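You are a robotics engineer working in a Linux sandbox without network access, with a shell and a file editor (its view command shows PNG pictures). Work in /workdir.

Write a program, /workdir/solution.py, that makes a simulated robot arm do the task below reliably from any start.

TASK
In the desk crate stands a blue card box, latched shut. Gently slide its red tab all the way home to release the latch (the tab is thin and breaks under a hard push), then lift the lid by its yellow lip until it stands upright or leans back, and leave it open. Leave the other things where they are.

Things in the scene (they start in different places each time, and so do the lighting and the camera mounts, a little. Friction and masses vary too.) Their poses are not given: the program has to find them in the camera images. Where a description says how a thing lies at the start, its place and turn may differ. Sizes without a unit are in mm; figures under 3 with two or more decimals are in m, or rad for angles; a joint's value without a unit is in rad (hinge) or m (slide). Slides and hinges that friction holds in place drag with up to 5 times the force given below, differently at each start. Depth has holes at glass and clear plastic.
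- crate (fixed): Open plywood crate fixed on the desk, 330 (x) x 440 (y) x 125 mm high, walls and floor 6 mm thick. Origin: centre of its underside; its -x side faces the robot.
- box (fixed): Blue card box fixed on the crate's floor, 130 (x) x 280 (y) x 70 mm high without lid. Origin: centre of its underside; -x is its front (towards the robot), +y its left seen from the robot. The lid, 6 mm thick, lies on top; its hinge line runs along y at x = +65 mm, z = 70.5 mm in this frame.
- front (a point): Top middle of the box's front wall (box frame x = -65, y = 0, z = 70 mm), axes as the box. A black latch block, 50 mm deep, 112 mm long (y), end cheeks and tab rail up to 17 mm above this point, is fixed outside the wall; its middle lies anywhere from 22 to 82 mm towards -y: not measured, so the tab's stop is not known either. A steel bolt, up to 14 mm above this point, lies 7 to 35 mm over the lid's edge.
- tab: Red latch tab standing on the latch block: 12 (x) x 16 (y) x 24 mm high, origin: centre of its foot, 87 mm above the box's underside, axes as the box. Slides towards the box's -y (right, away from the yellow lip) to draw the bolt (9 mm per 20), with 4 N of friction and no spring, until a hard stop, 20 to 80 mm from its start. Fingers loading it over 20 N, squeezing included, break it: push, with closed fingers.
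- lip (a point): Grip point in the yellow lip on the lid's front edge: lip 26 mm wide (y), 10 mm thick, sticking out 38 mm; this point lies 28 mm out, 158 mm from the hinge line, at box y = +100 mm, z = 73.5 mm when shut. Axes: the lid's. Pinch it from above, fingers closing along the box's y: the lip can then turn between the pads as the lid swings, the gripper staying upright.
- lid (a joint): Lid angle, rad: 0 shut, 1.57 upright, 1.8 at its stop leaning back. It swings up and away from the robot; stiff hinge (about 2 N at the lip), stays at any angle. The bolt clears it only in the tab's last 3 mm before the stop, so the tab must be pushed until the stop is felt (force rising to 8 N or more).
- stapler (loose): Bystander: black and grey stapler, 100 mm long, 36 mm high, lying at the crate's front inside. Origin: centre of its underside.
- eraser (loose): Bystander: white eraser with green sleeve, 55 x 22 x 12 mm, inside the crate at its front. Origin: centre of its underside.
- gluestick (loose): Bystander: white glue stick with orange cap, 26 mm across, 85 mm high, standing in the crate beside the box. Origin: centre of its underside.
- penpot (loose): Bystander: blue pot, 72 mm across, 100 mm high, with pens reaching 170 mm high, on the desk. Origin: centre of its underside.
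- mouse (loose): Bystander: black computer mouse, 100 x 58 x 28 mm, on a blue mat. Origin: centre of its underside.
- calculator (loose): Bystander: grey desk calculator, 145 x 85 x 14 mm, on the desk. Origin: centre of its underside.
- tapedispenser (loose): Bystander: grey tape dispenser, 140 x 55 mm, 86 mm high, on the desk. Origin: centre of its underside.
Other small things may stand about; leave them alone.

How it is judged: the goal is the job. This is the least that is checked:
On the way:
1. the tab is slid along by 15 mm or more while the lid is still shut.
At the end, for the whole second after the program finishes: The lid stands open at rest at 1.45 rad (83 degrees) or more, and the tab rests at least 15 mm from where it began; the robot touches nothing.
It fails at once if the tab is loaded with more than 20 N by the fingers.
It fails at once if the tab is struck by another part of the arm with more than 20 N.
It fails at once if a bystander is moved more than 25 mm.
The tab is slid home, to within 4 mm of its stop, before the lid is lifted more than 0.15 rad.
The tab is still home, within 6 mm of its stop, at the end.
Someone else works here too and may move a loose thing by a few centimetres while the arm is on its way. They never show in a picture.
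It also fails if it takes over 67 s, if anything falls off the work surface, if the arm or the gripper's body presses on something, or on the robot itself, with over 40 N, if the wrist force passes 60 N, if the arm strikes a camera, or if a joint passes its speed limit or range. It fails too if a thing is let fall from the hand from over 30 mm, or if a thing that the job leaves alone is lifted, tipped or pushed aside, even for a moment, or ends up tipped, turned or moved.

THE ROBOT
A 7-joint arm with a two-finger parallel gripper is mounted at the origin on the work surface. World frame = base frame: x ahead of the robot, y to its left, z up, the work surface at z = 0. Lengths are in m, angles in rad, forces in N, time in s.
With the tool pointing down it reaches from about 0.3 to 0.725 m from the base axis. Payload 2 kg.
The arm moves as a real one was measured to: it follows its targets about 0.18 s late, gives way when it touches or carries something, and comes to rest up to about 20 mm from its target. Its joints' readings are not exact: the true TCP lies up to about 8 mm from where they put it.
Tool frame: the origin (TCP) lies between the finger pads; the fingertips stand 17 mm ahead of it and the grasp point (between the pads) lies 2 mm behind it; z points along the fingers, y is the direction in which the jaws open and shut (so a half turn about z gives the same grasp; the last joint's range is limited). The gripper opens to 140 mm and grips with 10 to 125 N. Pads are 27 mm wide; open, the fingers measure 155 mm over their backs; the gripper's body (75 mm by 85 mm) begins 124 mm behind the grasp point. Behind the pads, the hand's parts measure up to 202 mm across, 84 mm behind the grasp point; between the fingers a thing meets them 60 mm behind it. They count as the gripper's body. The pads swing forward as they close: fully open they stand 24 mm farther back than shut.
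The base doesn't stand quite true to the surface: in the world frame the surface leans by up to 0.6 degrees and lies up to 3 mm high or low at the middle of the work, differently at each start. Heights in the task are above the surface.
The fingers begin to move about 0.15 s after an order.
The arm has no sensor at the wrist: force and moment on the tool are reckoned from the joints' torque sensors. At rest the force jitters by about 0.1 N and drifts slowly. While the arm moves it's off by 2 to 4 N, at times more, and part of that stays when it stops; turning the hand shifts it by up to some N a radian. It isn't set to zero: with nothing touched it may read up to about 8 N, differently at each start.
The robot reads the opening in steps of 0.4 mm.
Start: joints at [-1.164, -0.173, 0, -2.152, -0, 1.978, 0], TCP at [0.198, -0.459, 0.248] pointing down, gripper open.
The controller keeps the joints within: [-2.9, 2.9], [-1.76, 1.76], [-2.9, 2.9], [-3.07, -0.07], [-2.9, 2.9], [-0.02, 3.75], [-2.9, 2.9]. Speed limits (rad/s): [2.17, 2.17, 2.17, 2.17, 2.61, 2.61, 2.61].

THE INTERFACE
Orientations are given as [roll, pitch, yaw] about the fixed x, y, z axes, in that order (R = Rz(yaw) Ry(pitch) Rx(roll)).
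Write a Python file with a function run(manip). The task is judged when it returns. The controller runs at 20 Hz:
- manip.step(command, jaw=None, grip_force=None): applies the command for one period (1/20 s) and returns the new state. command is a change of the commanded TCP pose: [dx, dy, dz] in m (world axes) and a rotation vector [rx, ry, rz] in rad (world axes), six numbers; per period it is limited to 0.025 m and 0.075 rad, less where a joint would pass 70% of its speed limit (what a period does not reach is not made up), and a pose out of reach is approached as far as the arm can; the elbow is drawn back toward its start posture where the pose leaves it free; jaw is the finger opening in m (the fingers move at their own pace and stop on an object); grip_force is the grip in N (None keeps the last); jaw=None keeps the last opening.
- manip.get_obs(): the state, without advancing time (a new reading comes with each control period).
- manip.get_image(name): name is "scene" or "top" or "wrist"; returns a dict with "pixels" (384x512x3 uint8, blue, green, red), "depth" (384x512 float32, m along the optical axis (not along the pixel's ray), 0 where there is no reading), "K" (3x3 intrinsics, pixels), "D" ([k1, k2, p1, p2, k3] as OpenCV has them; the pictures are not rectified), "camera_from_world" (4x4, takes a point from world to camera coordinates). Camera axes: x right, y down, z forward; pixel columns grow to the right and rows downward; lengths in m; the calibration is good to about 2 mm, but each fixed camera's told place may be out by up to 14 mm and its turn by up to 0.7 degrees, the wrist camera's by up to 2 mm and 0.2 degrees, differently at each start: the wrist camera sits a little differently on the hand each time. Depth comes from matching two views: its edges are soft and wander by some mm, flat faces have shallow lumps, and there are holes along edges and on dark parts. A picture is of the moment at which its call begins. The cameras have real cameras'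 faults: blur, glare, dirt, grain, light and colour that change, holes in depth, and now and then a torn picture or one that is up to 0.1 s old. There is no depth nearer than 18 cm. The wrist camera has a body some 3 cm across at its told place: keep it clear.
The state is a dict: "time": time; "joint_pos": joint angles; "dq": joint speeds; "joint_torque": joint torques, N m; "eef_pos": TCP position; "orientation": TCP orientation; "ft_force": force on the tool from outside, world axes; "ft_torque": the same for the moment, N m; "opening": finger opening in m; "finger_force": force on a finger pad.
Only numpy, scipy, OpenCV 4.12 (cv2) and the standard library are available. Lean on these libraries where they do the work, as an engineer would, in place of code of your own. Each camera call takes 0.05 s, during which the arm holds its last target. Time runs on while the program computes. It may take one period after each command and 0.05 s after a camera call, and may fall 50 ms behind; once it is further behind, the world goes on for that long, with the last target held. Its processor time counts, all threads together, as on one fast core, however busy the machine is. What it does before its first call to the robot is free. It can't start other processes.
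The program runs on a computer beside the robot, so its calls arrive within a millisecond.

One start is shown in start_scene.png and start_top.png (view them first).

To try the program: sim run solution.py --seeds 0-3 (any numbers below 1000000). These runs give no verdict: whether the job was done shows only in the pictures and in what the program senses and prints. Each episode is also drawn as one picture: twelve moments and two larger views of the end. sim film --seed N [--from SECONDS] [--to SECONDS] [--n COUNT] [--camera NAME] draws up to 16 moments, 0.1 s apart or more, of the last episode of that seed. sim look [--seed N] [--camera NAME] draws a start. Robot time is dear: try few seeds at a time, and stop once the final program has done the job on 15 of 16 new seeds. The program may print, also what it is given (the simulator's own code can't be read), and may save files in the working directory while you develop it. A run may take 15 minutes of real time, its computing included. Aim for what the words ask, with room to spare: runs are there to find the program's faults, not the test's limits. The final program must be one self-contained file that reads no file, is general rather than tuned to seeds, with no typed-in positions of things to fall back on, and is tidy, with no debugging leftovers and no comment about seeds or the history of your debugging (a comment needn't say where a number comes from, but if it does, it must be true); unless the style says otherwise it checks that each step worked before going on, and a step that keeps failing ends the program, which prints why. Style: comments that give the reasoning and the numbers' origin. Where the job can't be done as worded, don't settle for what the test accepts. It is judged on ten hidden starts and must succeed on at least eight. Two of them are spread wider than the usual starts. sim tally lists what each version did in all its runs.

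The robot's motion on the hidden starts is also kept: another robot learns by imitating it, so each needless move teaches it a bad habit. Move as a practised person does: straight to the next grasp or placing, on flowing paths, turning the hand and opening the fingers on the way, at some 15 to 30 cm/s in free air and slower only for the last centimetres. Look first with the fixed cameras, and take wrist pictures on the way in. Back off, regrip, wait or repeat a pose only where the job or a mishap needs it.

View /workdir/start_scene.png

View /workdir/start_top.png

```bash
cd /workdir; ls -la; sim --help; which python python3; python3 -c "import cv2, scipy, numpy; print(cv2.__version__, scipy.__version__, numpy.__version__)"; nproc
```

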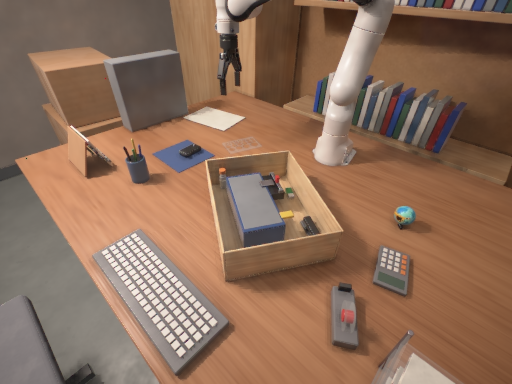

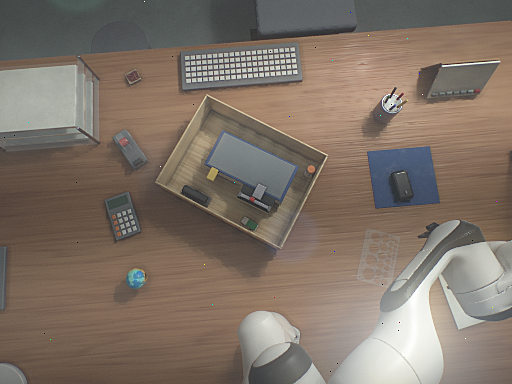

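```text
total 544
drwxr-xr-x  3 agent agent   4096 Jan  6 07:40 .
drwxr-xr-x 23 root  root    4096 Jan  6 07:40 ..
drwxr-xr-x  2 agent agent   4096 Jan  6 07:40 pics
-rw-r--r--  1 agent agent 244008 Jan  1  1970 start_scene.png
-rw-r--r--  1 agent agent 295901 Jan  1  1970 start_top.png
usage: sim [-h] {run,look,film,tally} ...

positional arguments:
  {run,look,film,tally}

options:
  -h, --help            show this help message and exit
/bin/python
/bin/python3
4.12.0 1.16.1 2.3.5
4
```

```bash
cd /workdir; for c in run look film tally; do sim $c --help; done; ls pics; sim tally
```

```bash
cd /workdir; python3 -c "
import cv2
a=cv2.imread('start_top.png')[80:260,140:340]; b=cv2.imread('start_scene.png')[130:310,170:370]
cv2.imwrite('/tmp/z.png',cv2.resize(cv2.hconcat([a,b]),None,fx=4,fy=4,interpolation=cv2.INTER_CUBIC))"
```

View /tmp/z.png

```text
usage: sim run [-h] [--seeds SEEDS] [--film] program

positional arguments:
  program

options:
  -h, --help     show this help message and exit
  --seeds SEEDS
  --film
usage: sim look [-h] [--seed SEED] [--camera CAMERA]

options:
  -h, --help       show this help message and exit
  --seed SEED
  --camera CAMERA
usage: sim film [-h] [--seed SEED] [--from START] [--to STOP] [--n N]
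                [--camera CAMERA]

options:
  -h, --help       show this help message and exit
  --seed SEED
  --from START
  --to STOP
  --n N
  --camera CAMERA
usage: sim tally [-h] [program]

positional arguments:
  program

options:
  -h, --help  show this help message and exit
no runs yet
```

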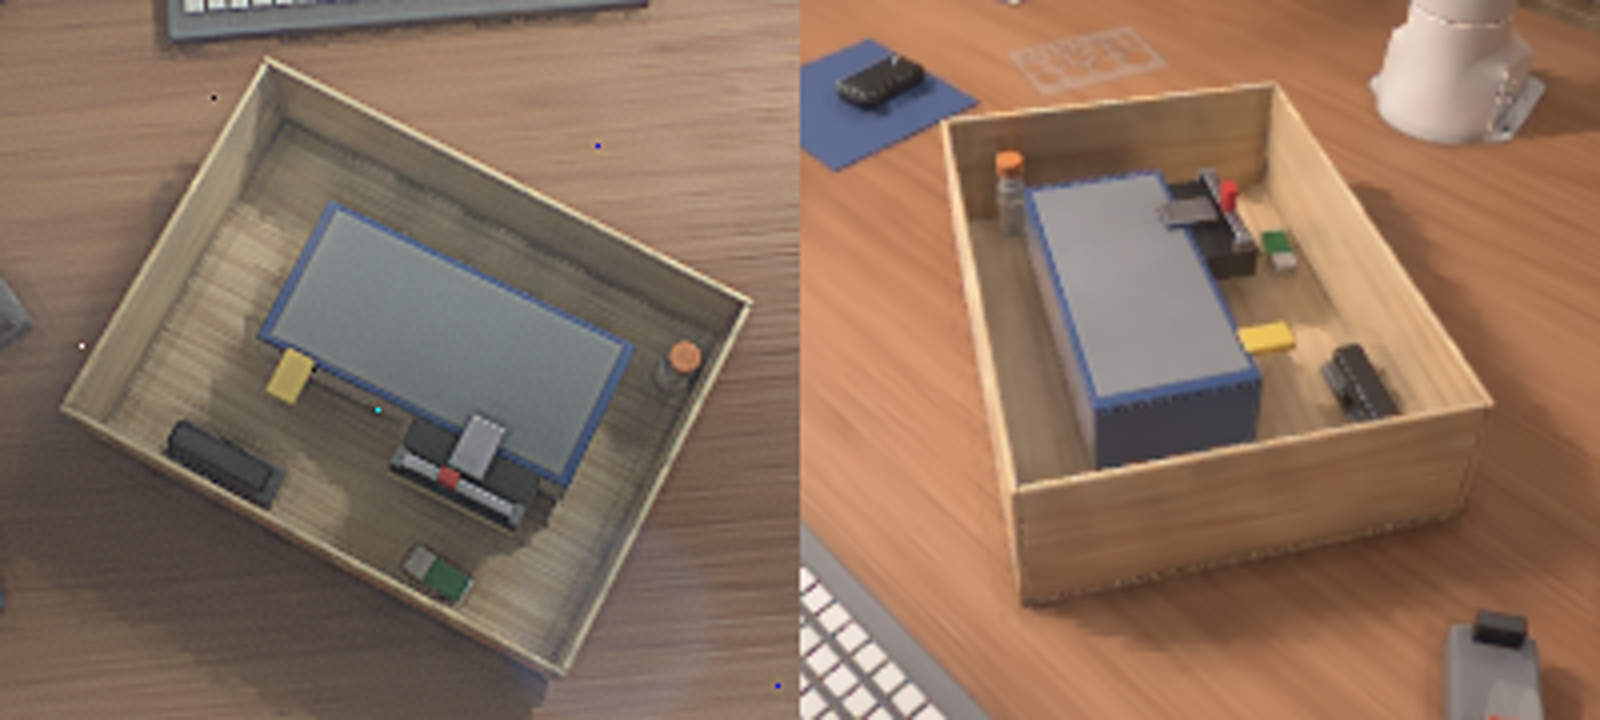

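```bash
cd /workdir; for s in 1 2 3 4 5 6 7 8 9 10 11 12; do sim look --seed $s --camera top; done; sim look --seed 1 --camera wrist; ls pics
```

```text
picture: /workdir/pics/look_1.png
picture: /workdir/pics/look_2.png
picture: /workdir/pics/look_3.png
picture: /workdir/pics/look_4.png
picture: /workdir/pics/look_5.png
picture: /workdir/pics/look_6.png
picture: /workdir/pics/look_7.png
picture: /workdir/pics/look_8.png
picture: /workdir/pics/look_9.png
picture: /workdir/pics/look_10.png
picture: /workdir/pics/look_11.png
picture: /workdir/pics/look_12.png
picture: /workdir/pics/look_13.png
look_1.png
look_10.png
look_11.png
look_12.png
look_13.png
look_2.png
look_3.png
look_4.png
look_5.png
look_6.png
look_7.png
look_8.png
look_9.png
```

```bash
cd /workdir; python3 -c "
import cv2
im=[cv2.imread(f'pics/look_{i}.png') for i in range(1,14)]
print([i.shape for i in im])
im=[cv2.resize(i,(512,384)) for i in im]
cv2.imwrite('/tmp/z.png',cv2.vconcat([cv2.hconcat(im[i*4:i*4+4]) for i in range(3)]))"
```

View /tmp/z.png

View /workdir/pics/look_13.png

```text
[(384, 512, 3), (384, 512, 3), (384, 512, 3), (384, 512, 3), (384, 512, 3), (384, 512, 3), (384, 512, 3), (384, 512, 3), (384, 512, 3), (384, 512, 3), (384, 512, 3), (384, 512, 3), (384, 512, 3)]
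```

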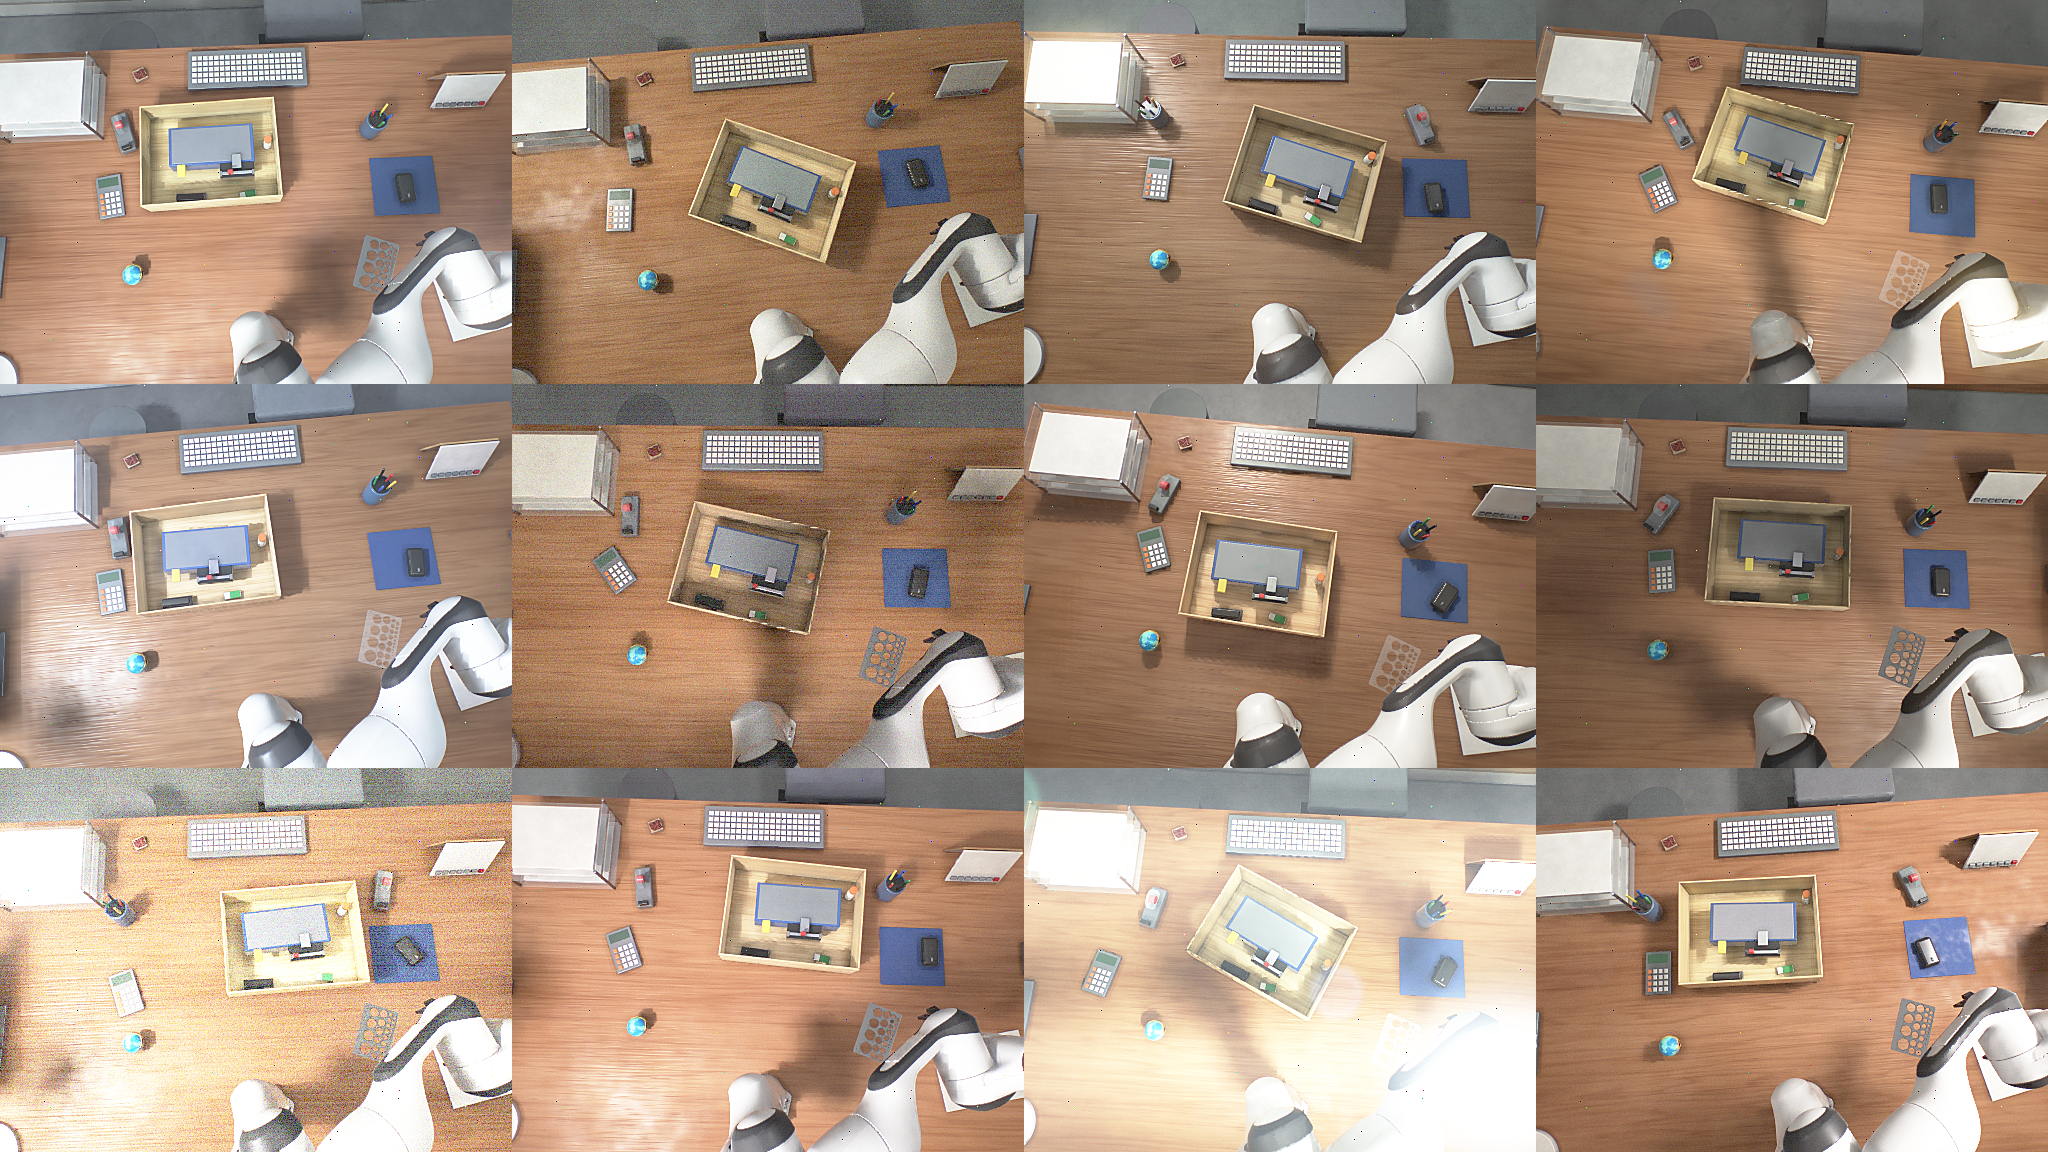

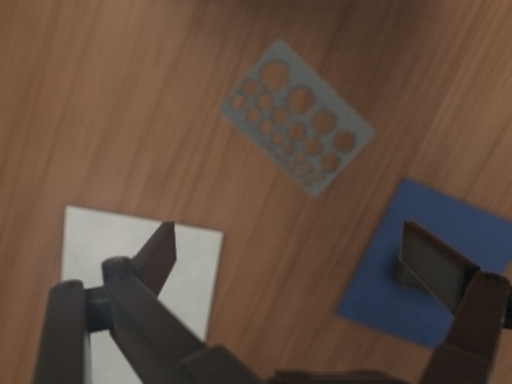

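```bash
cd /workdir; mkdir -p dev data; cat > dev/cap.py <<'E'
import numpy as np, pickle, os, time
def run(manip):
    o=manip.get_obs()
    d={'obs':o}
    for n in ('top','scene','wrist'):
        d[n]=manip.get_image(n)
    d['top2']=manip.get_image('top')
    k=len([f for f in os.listdir('data') if f.startswith('cap')])
    tag='%08x'%(int(np.abs(d['top']['camera_from_world']).sum()*1e7)&0xffffffff)
    pickle.dump(d,open('data/cap_%s.pkl'%tag,'wb'))
    print(tag)
    np.set_printoptions(precision=4,suppress=True)
    if k==0:
        print(o)
        for n in ('top','scene','wrist'): print(n,d[n]['K'],d[n]['D'],np.linalg.inv(d[n]['camera_from_world']))
E
time sim run dev/cap.py --seeds 2-2; ls data pics
```

```text
seed 2: ran (1.5 s)
  peaks (forces smoothed over 0.04 s; joint_speed as a share of its limit): {'wrist_N': 0.06, 'joint_speed': 0.0}
  printed:
    03d2b92a
    {'time': 0.0, 'joint_pos': array([-1.164 , -0.1677,  0.    , -2.1508, -0.    ,  1.9784,  0.    ]), 'dq': array([ 0.0007,  0.0006,  0.0006, -0.0008,  0.0003, -0.0002,  0.0002]), 'joint_torque': array([ -0.0334, -28.3681,  -0.1485,  26.2443,   0.3729,   2.9983,
            -0.0384]), 'eef_pos': array([ 0.1978, -0.4591,  0.2458]), 'orientation': array([ 3.1416,  0.0047, -1.164 ]), 'ft_force': array([-0.2189, -0.2473, -4.2339]), 'ft_torque': array([ 0.1058, -0.313 ,  0.0091]), 'finger_force': 0.0, 'opening': 0.140178}
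    top [[391.672   0.    253.028]
     [  0.    391.672 173.652]
     [  0.      0.      1.   ]] [0. 0. 0. 0. 0.] [[-0.0974 -0.9721  0.2134  0.2499]
     [-0.9952  0.0966 -0.0141  0.0278]
     [-0.0069 -0.2137 -0.9769  1.3266]
     [ 0.      0.      0.      1.    ]]
    scene [[264.2133   0.     255.5   ]
     [  0.     264.2133 191.5   ]
     [  0.       0.       1.    ]] [-0.0033  0.0014  0.      0.      0.    ] [[-0.6781  0.4745 -0.5612  1.0244]
     [ 0.7349  0.4265 -0.5273  0.4969]
     [-0.0109 -0.77   -0.6379  0.6459]
     [ 0.      0.      0.      1.    ]]
    wrist [[343.328    0.     255.5   ]
     [  0.     344.2667 191.5   ]
     [  0.       0.       1.    ]] [-0.0516  0.06    0.      0.      0.    ] [[ 0.918   0.3859  0.0912  0.147 ]
     [ 0.3965 -0.8932 -0.212  -0.3956]
     [-0.0003  0.2308 -0.973   0.4527]
     [ 0.      0.      0.      1.    ]]
1 run
data:
cap_03d2b92a.pkl

pics:
look_1.png
look_10.png
look_11.png
look_12.png
look_13.png
look_2.png
look_3.png
look_4.png
look_5.png
look_6.png
look_7.png
look_8.png
look_9.png

real	0m2.383s
user	0m0.025s
sys	0m0.000s
```

```bash
cd /workdir; for s in 6 9 11 5 20 21; do sim run dev/cap.py --seeds $s-$s | grep -A1 printed | tail -1 | sed "s/^/$s /"; done
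cat > dev/v1.py <<'E'
import pickle,glob,numpy as np,cv2,os
from scipy.spatial.transform import Rotation as R
np.set_printoptions(precision=4,suppress=True)
rows=[]
for f in sorted(glob.glob('data/cap_*'),key=os.path.getmtime):
    d=pickle.load(open(f,'rb'))
    o=d['obs'];T=np.eye(4);T[:3,:3]=R.from_euler('xyz',o['orientation']).as_matrix();T[:3,3]=o['eef_pos']
    print(f,(np.linalg.inv(T)@np.linalg.inv(d['wrist']['camera_from_world']))[:3].ravel(), o['ft_force'])
    r=[]
    for n in ('top','scene'):
        im=d[n];v,u=np.mgrid[:384,:512];K=im['K'];z=im['depth']
        P=np.stack([(u-K[0,2])/K[0,0]*z,(v-K[1,2])/K[1,1]*z,z],-1)
        W=np.linalg.inv(im['camera_from_world']);P=P@W[:3,:3].T+W[:3,3]
        h=cv2.applyColorMap(np.clip((P[...,2]+.02)/.17*255,0,255).astype('u1'),cv2.COLORMAP_TURBO);h[z==0]=0
        r+=[im['pixels'],h]
    rows.append(cv2.hconcat(r))
cv2.imwrite('/tmp/z.png',cv2.vconcat(rows[:4]))
E
python3 dev/v1.py
```

View /tmp/z.png

```text
6     03a9ce81
9     03bf9137
11     03b85d3a
5     03cd0642
20     03b2744a
21     03ea1c17
data/cap_03d2b92a.pkl [-0.0009  0.9719  0.2353 -0.0793 -1.     -0.001   0.0001  0.0215  0.0003
 -0.2353  0.9719 -0.2066] [-0.2189 -0.2473 -4.2339]
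data/cap_03a9ce81.pkl [-0.0009  0.9719  0.2353 -0.0793 -1.     -0.001   0.0001  0.0215  0.0003
 -0.2353  0.9719 -0.2066] [-0.4475  4.3737  0.2918]
data/cap_03bf9137.pkl [-0.0009  0.9719  0.2353 -0.0793 -1.     -0.001   0.0001  0.0215  0.0003
 -0.2353  0.9719 -0.2066] [-1.2604 -0.7275 -0.6188]
data/cap_03b85d3a.pkl [-0.0009  0.9719  0.2354 -0.0793 -1.     -0.001   0.0001  0.0215  0.0004
 -0.2354  0.9719 -0.2066] [-2.6455  2.2986 -2.8392]
data/cap_03cd0642.pkl [-0.0009  0.9719  0.2354 -0.0793 -1.     -0.001   0.0001  0.0215  0.0004
 -0.2354  0.9719 -0.2066] [-0.3584 -2.8466 -0.9115]
data/cap_03b2744a.pkl [-0.0009  0.9719  0.2354 -0.0793 -1.     -0.001   0.0001  0.0215  0.0003
 -0.2354  0.9719 -0.2066] [ 3.6707 -1.8176 -0.4723]
data/cap_03ea1c17.pkl [-0.0009  0.9719  0.2353 -0.0793 -1.     -0.001   0.0001  0.0215  0.0004
 -0.2353  0.9719 -0.2066] [-3.8232  1.0862 -0.4881]
```

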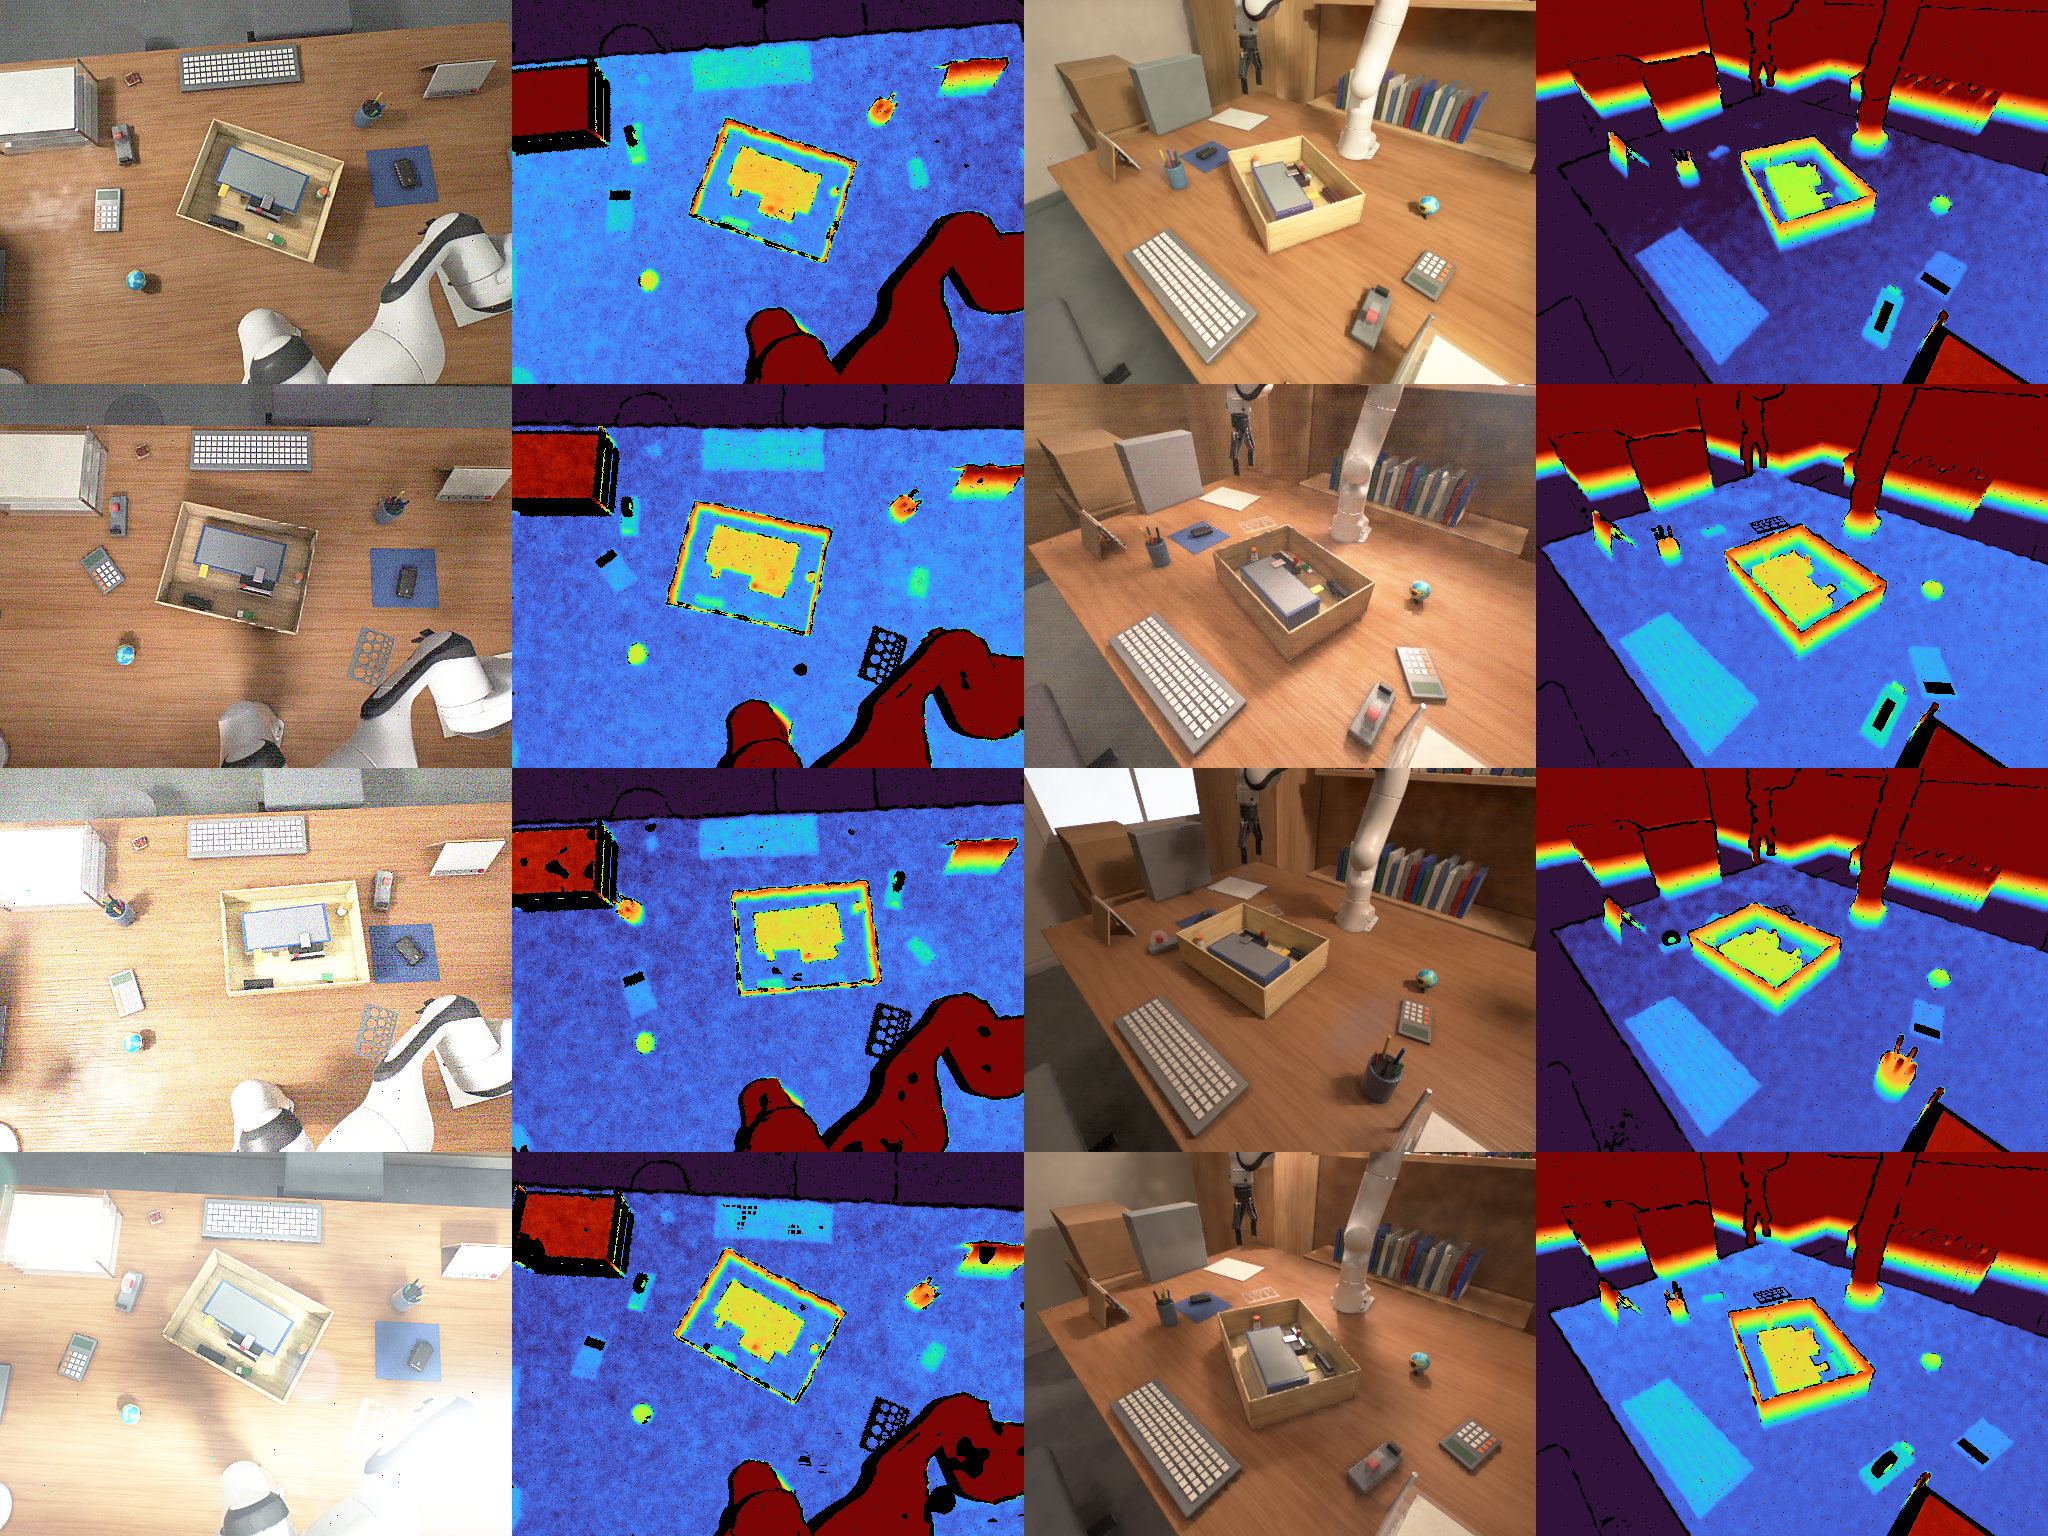

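```bash
cd /workdir; cat > dev/coarse.py <<'E'
import numpy as np, cv2
def cloud(im, step=1):
    z=im['depth'][::step,::step]
    v,u=np.mgrid[0:384:step,0:512:step]
    K=im['K']
    if np.any(im['D']):
        n=cv2.undistortPoints(np.stack([u,v],-1).reshape(-1,1,2).astype('f4'),K,np.asarray(im['D'])).reshape(*u.shape,2)
    else: n=np.stack([(u-K[0,2])/K[0,0],(v-K[1,2])/K[1,1]],-1)
    W=np.linalg.inv(im['camera_from_world'])
    P=np.dstack([n*z[...,None],z])@W[:3,:3].T+W[:3,3]
    return P,z>0
def coarse(im):
    P,ok=cloud(im); P=P[ok]
    P=P[(P[:,0]>.15)&(P[:,0]<.9)&(abs(P[:,1])<.55)]
    A=np.c_[P[:,:2],np.ones(len(P))]
    c=np.array([0,0,np.median(P[:,2])])
    for tol in (.02,.01,.005):
        m=abs(P[:,2]-A@c)<tol
        c=np.linalg.lstsq(A[m][::5],P[m,2][::5],rcond=None)[0]
    h=P[:,2]-A@c
    G=.005; x0,y0=.15,-.55; sh=(150,220)
    ij=((P[:,:2]-[x0,y0])/G).astype(int); idx=ij[:,0]*sh[1]+ij[:,1]
    top=(np.bincount(idx[abs(h-.082)<.014],minlength=sh[0]*sh[1])>0).reshape(sh).astype('f4')
    best=(-1e9,)
    g=np.mgrid[-40:41,-40:41]*G
    for yaw in np.radians(np.arange(-80,81,2.)):
        x=g[0]*np.cos(yaw)+g[1]*np.sin(yaw); y=-g[0]*np.sin(yaw)+g[1]*np.cos(yaw)
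        d=np.maximum(abs(x)-.065,abs(y)-.14)
        k=np.clip(-d/.003,-1,1)*(d<.02)
        k[(x<-.065)&(y<.04)]=0
        s=cv2.filter2D(top,-1,k.astype('f4'),borderType=cv2.BORDER_CONSTANT)
        i=np.unravel_index(s.argmax(),sh)
        if s[i]>best[0]: best=(s[i],x0+(i[0]+.5)*G,y0+(i[1]+.5)*G,yaw)
    return best,c
if __name__=='__main__':
    import pickle,glob,os,time
    for f in sorted(glob.glob('data/cap_*'),key=os.path.getmtime):
        d=pickle.load(open(f,'rb'))
        for n in ('top','top2','scene'):
            t=time.process_time();b,c=coarse(d[n]);print(f,n,np.round(b,3),np.round(c,3),round(time.process_time()-t,3))
E
python3 dev/coarse.py
```

```text
data/cap_03d2b92a.pkl top [ 1.35391e+03  5.02000e-01 -1.80000e-02 -4.54000e-01] [0.006 0.008 0.003] 0.185
data/cap_03d2b92a.pkl top2 [ 1.361677e+03  5.020000e-01 -1.800000e-02 -4.540000e-01] [0.006 0.009 0.003] 0.137
data/cap_03d2b92a.pkl scene [ 1.121212e+03  4.880000e-01 -8.000000e-03 -4.890000e-01] [ 0.001  0.018 -0.016] 0.146
data/cap_03a9ce81.pkl top [ 1.352935e+03  5.280000e-01  4.700000e-02 -2.440000e-01] [-0.006 -0.006  0.008] 0.138
data/cap_03a9ce81.pkl top2 [ 1.366496e+03  5.280000e-01  4.700000e-02 -2.440000e-01] [-0.006 -0.006  0.009] 0.132
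data/cap_03a9ce81.pkl scene [ 1.257798e+03  5.420000e-01  5.200000e-02 -2.090000e-01] [-0.003  0.003  0.003] 0.142
data/cap_03bf9137.pkl top [ 1.336757e+03  5.720000e-01 -9.300000e-02  7.000000e-02] [-0.004 -0.007  0.003] 0.132
data/cap_03bf9137.pkl top2 [ 1.343607e+03  5.720000e-01 -9.300000e-02  7.000000e-02] [-0.004 -0.007  0.003] 0.133
data/cap_03bf9137.pkl scene [ 1.109651e+03  5.580000e-01 -8.800000e-02  1.050000e-01] [-0.003  0.005 -0.004] 0.142
data/cap_03b85d3a.pkl top [ 1.35827e+03  5.28000e-01  5.20000e-02 -4.89000e-01] [-0.004 -0.005  0.002] 0.133
data/cap_03b85d3a.pkl top2 [ 1.349321e+03  5.280000e-01  5.200000e-02 -4.890000e-01] [-0.004 -0.005  0.002] 0.132
data/cap_03b85d3a.pkl scene [ 1.238712e+03  5.480000e-01  4.700000e-02 -4.890000e-01] [-0.002 -0.007  0.003] 0.143
data/cap_03cd0642.pkl top [ 1.329977e+03  5.520000e-01  1.570000e-01 -3.500000e-02] [-0.     0.01  -0.003] 0.134
data/cap_03cd0642.pkl top2 [ 1.325776e+03  5.480000e-01  1.570000e-01 -3.500000e-02] [ 0.     0.011 -0.003] 0.132
data/cap_03cd0642.pkl scene [1.294444e+03 5.620000e-01 1.570000e-01 3.500000e-02] [-0.007  0.004  0.01 ] 0.142
data/cap_03b2744a.pkl top [ 1.344032e+03  6.120000e-01 -1.230000e-01  2.790000e-01] [ 0.003 -0.018  0.009] 0.131
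data/cap_03b2744a.pkl top2 [ 1.338772e+03  6.120000e-01 -1.230000e-01  2.790000e-01] [ 0.003 -0.018  0.009] 0.131
data/cap_03b2744a.pkl scene [ 1.174015e+03  6.120000e-01 -1.130000e-01  2.790000e-01] [ 0.013 -0.009 -0.003] 0.144
data/cap_03ea1c17.pkl top [ 1.350929e+03  5.680000e-01  1.370000e-01 -3.840000e-01] [-0.     0.003  0.017] 0.134
data/cap_03ea1c17.pkl top2 [ 1.350831e+03  5.680000e-01  1.370000e-01 -3.840000e-01] [-0.     0.003  0.017] 0.13
data/cap_03ea1c17.pkl scene [ 1.301594e+03  5.580000e-01  1.220000e-01 -4.190000e-01] [-0.003  0.001  0.008] 0.139
```

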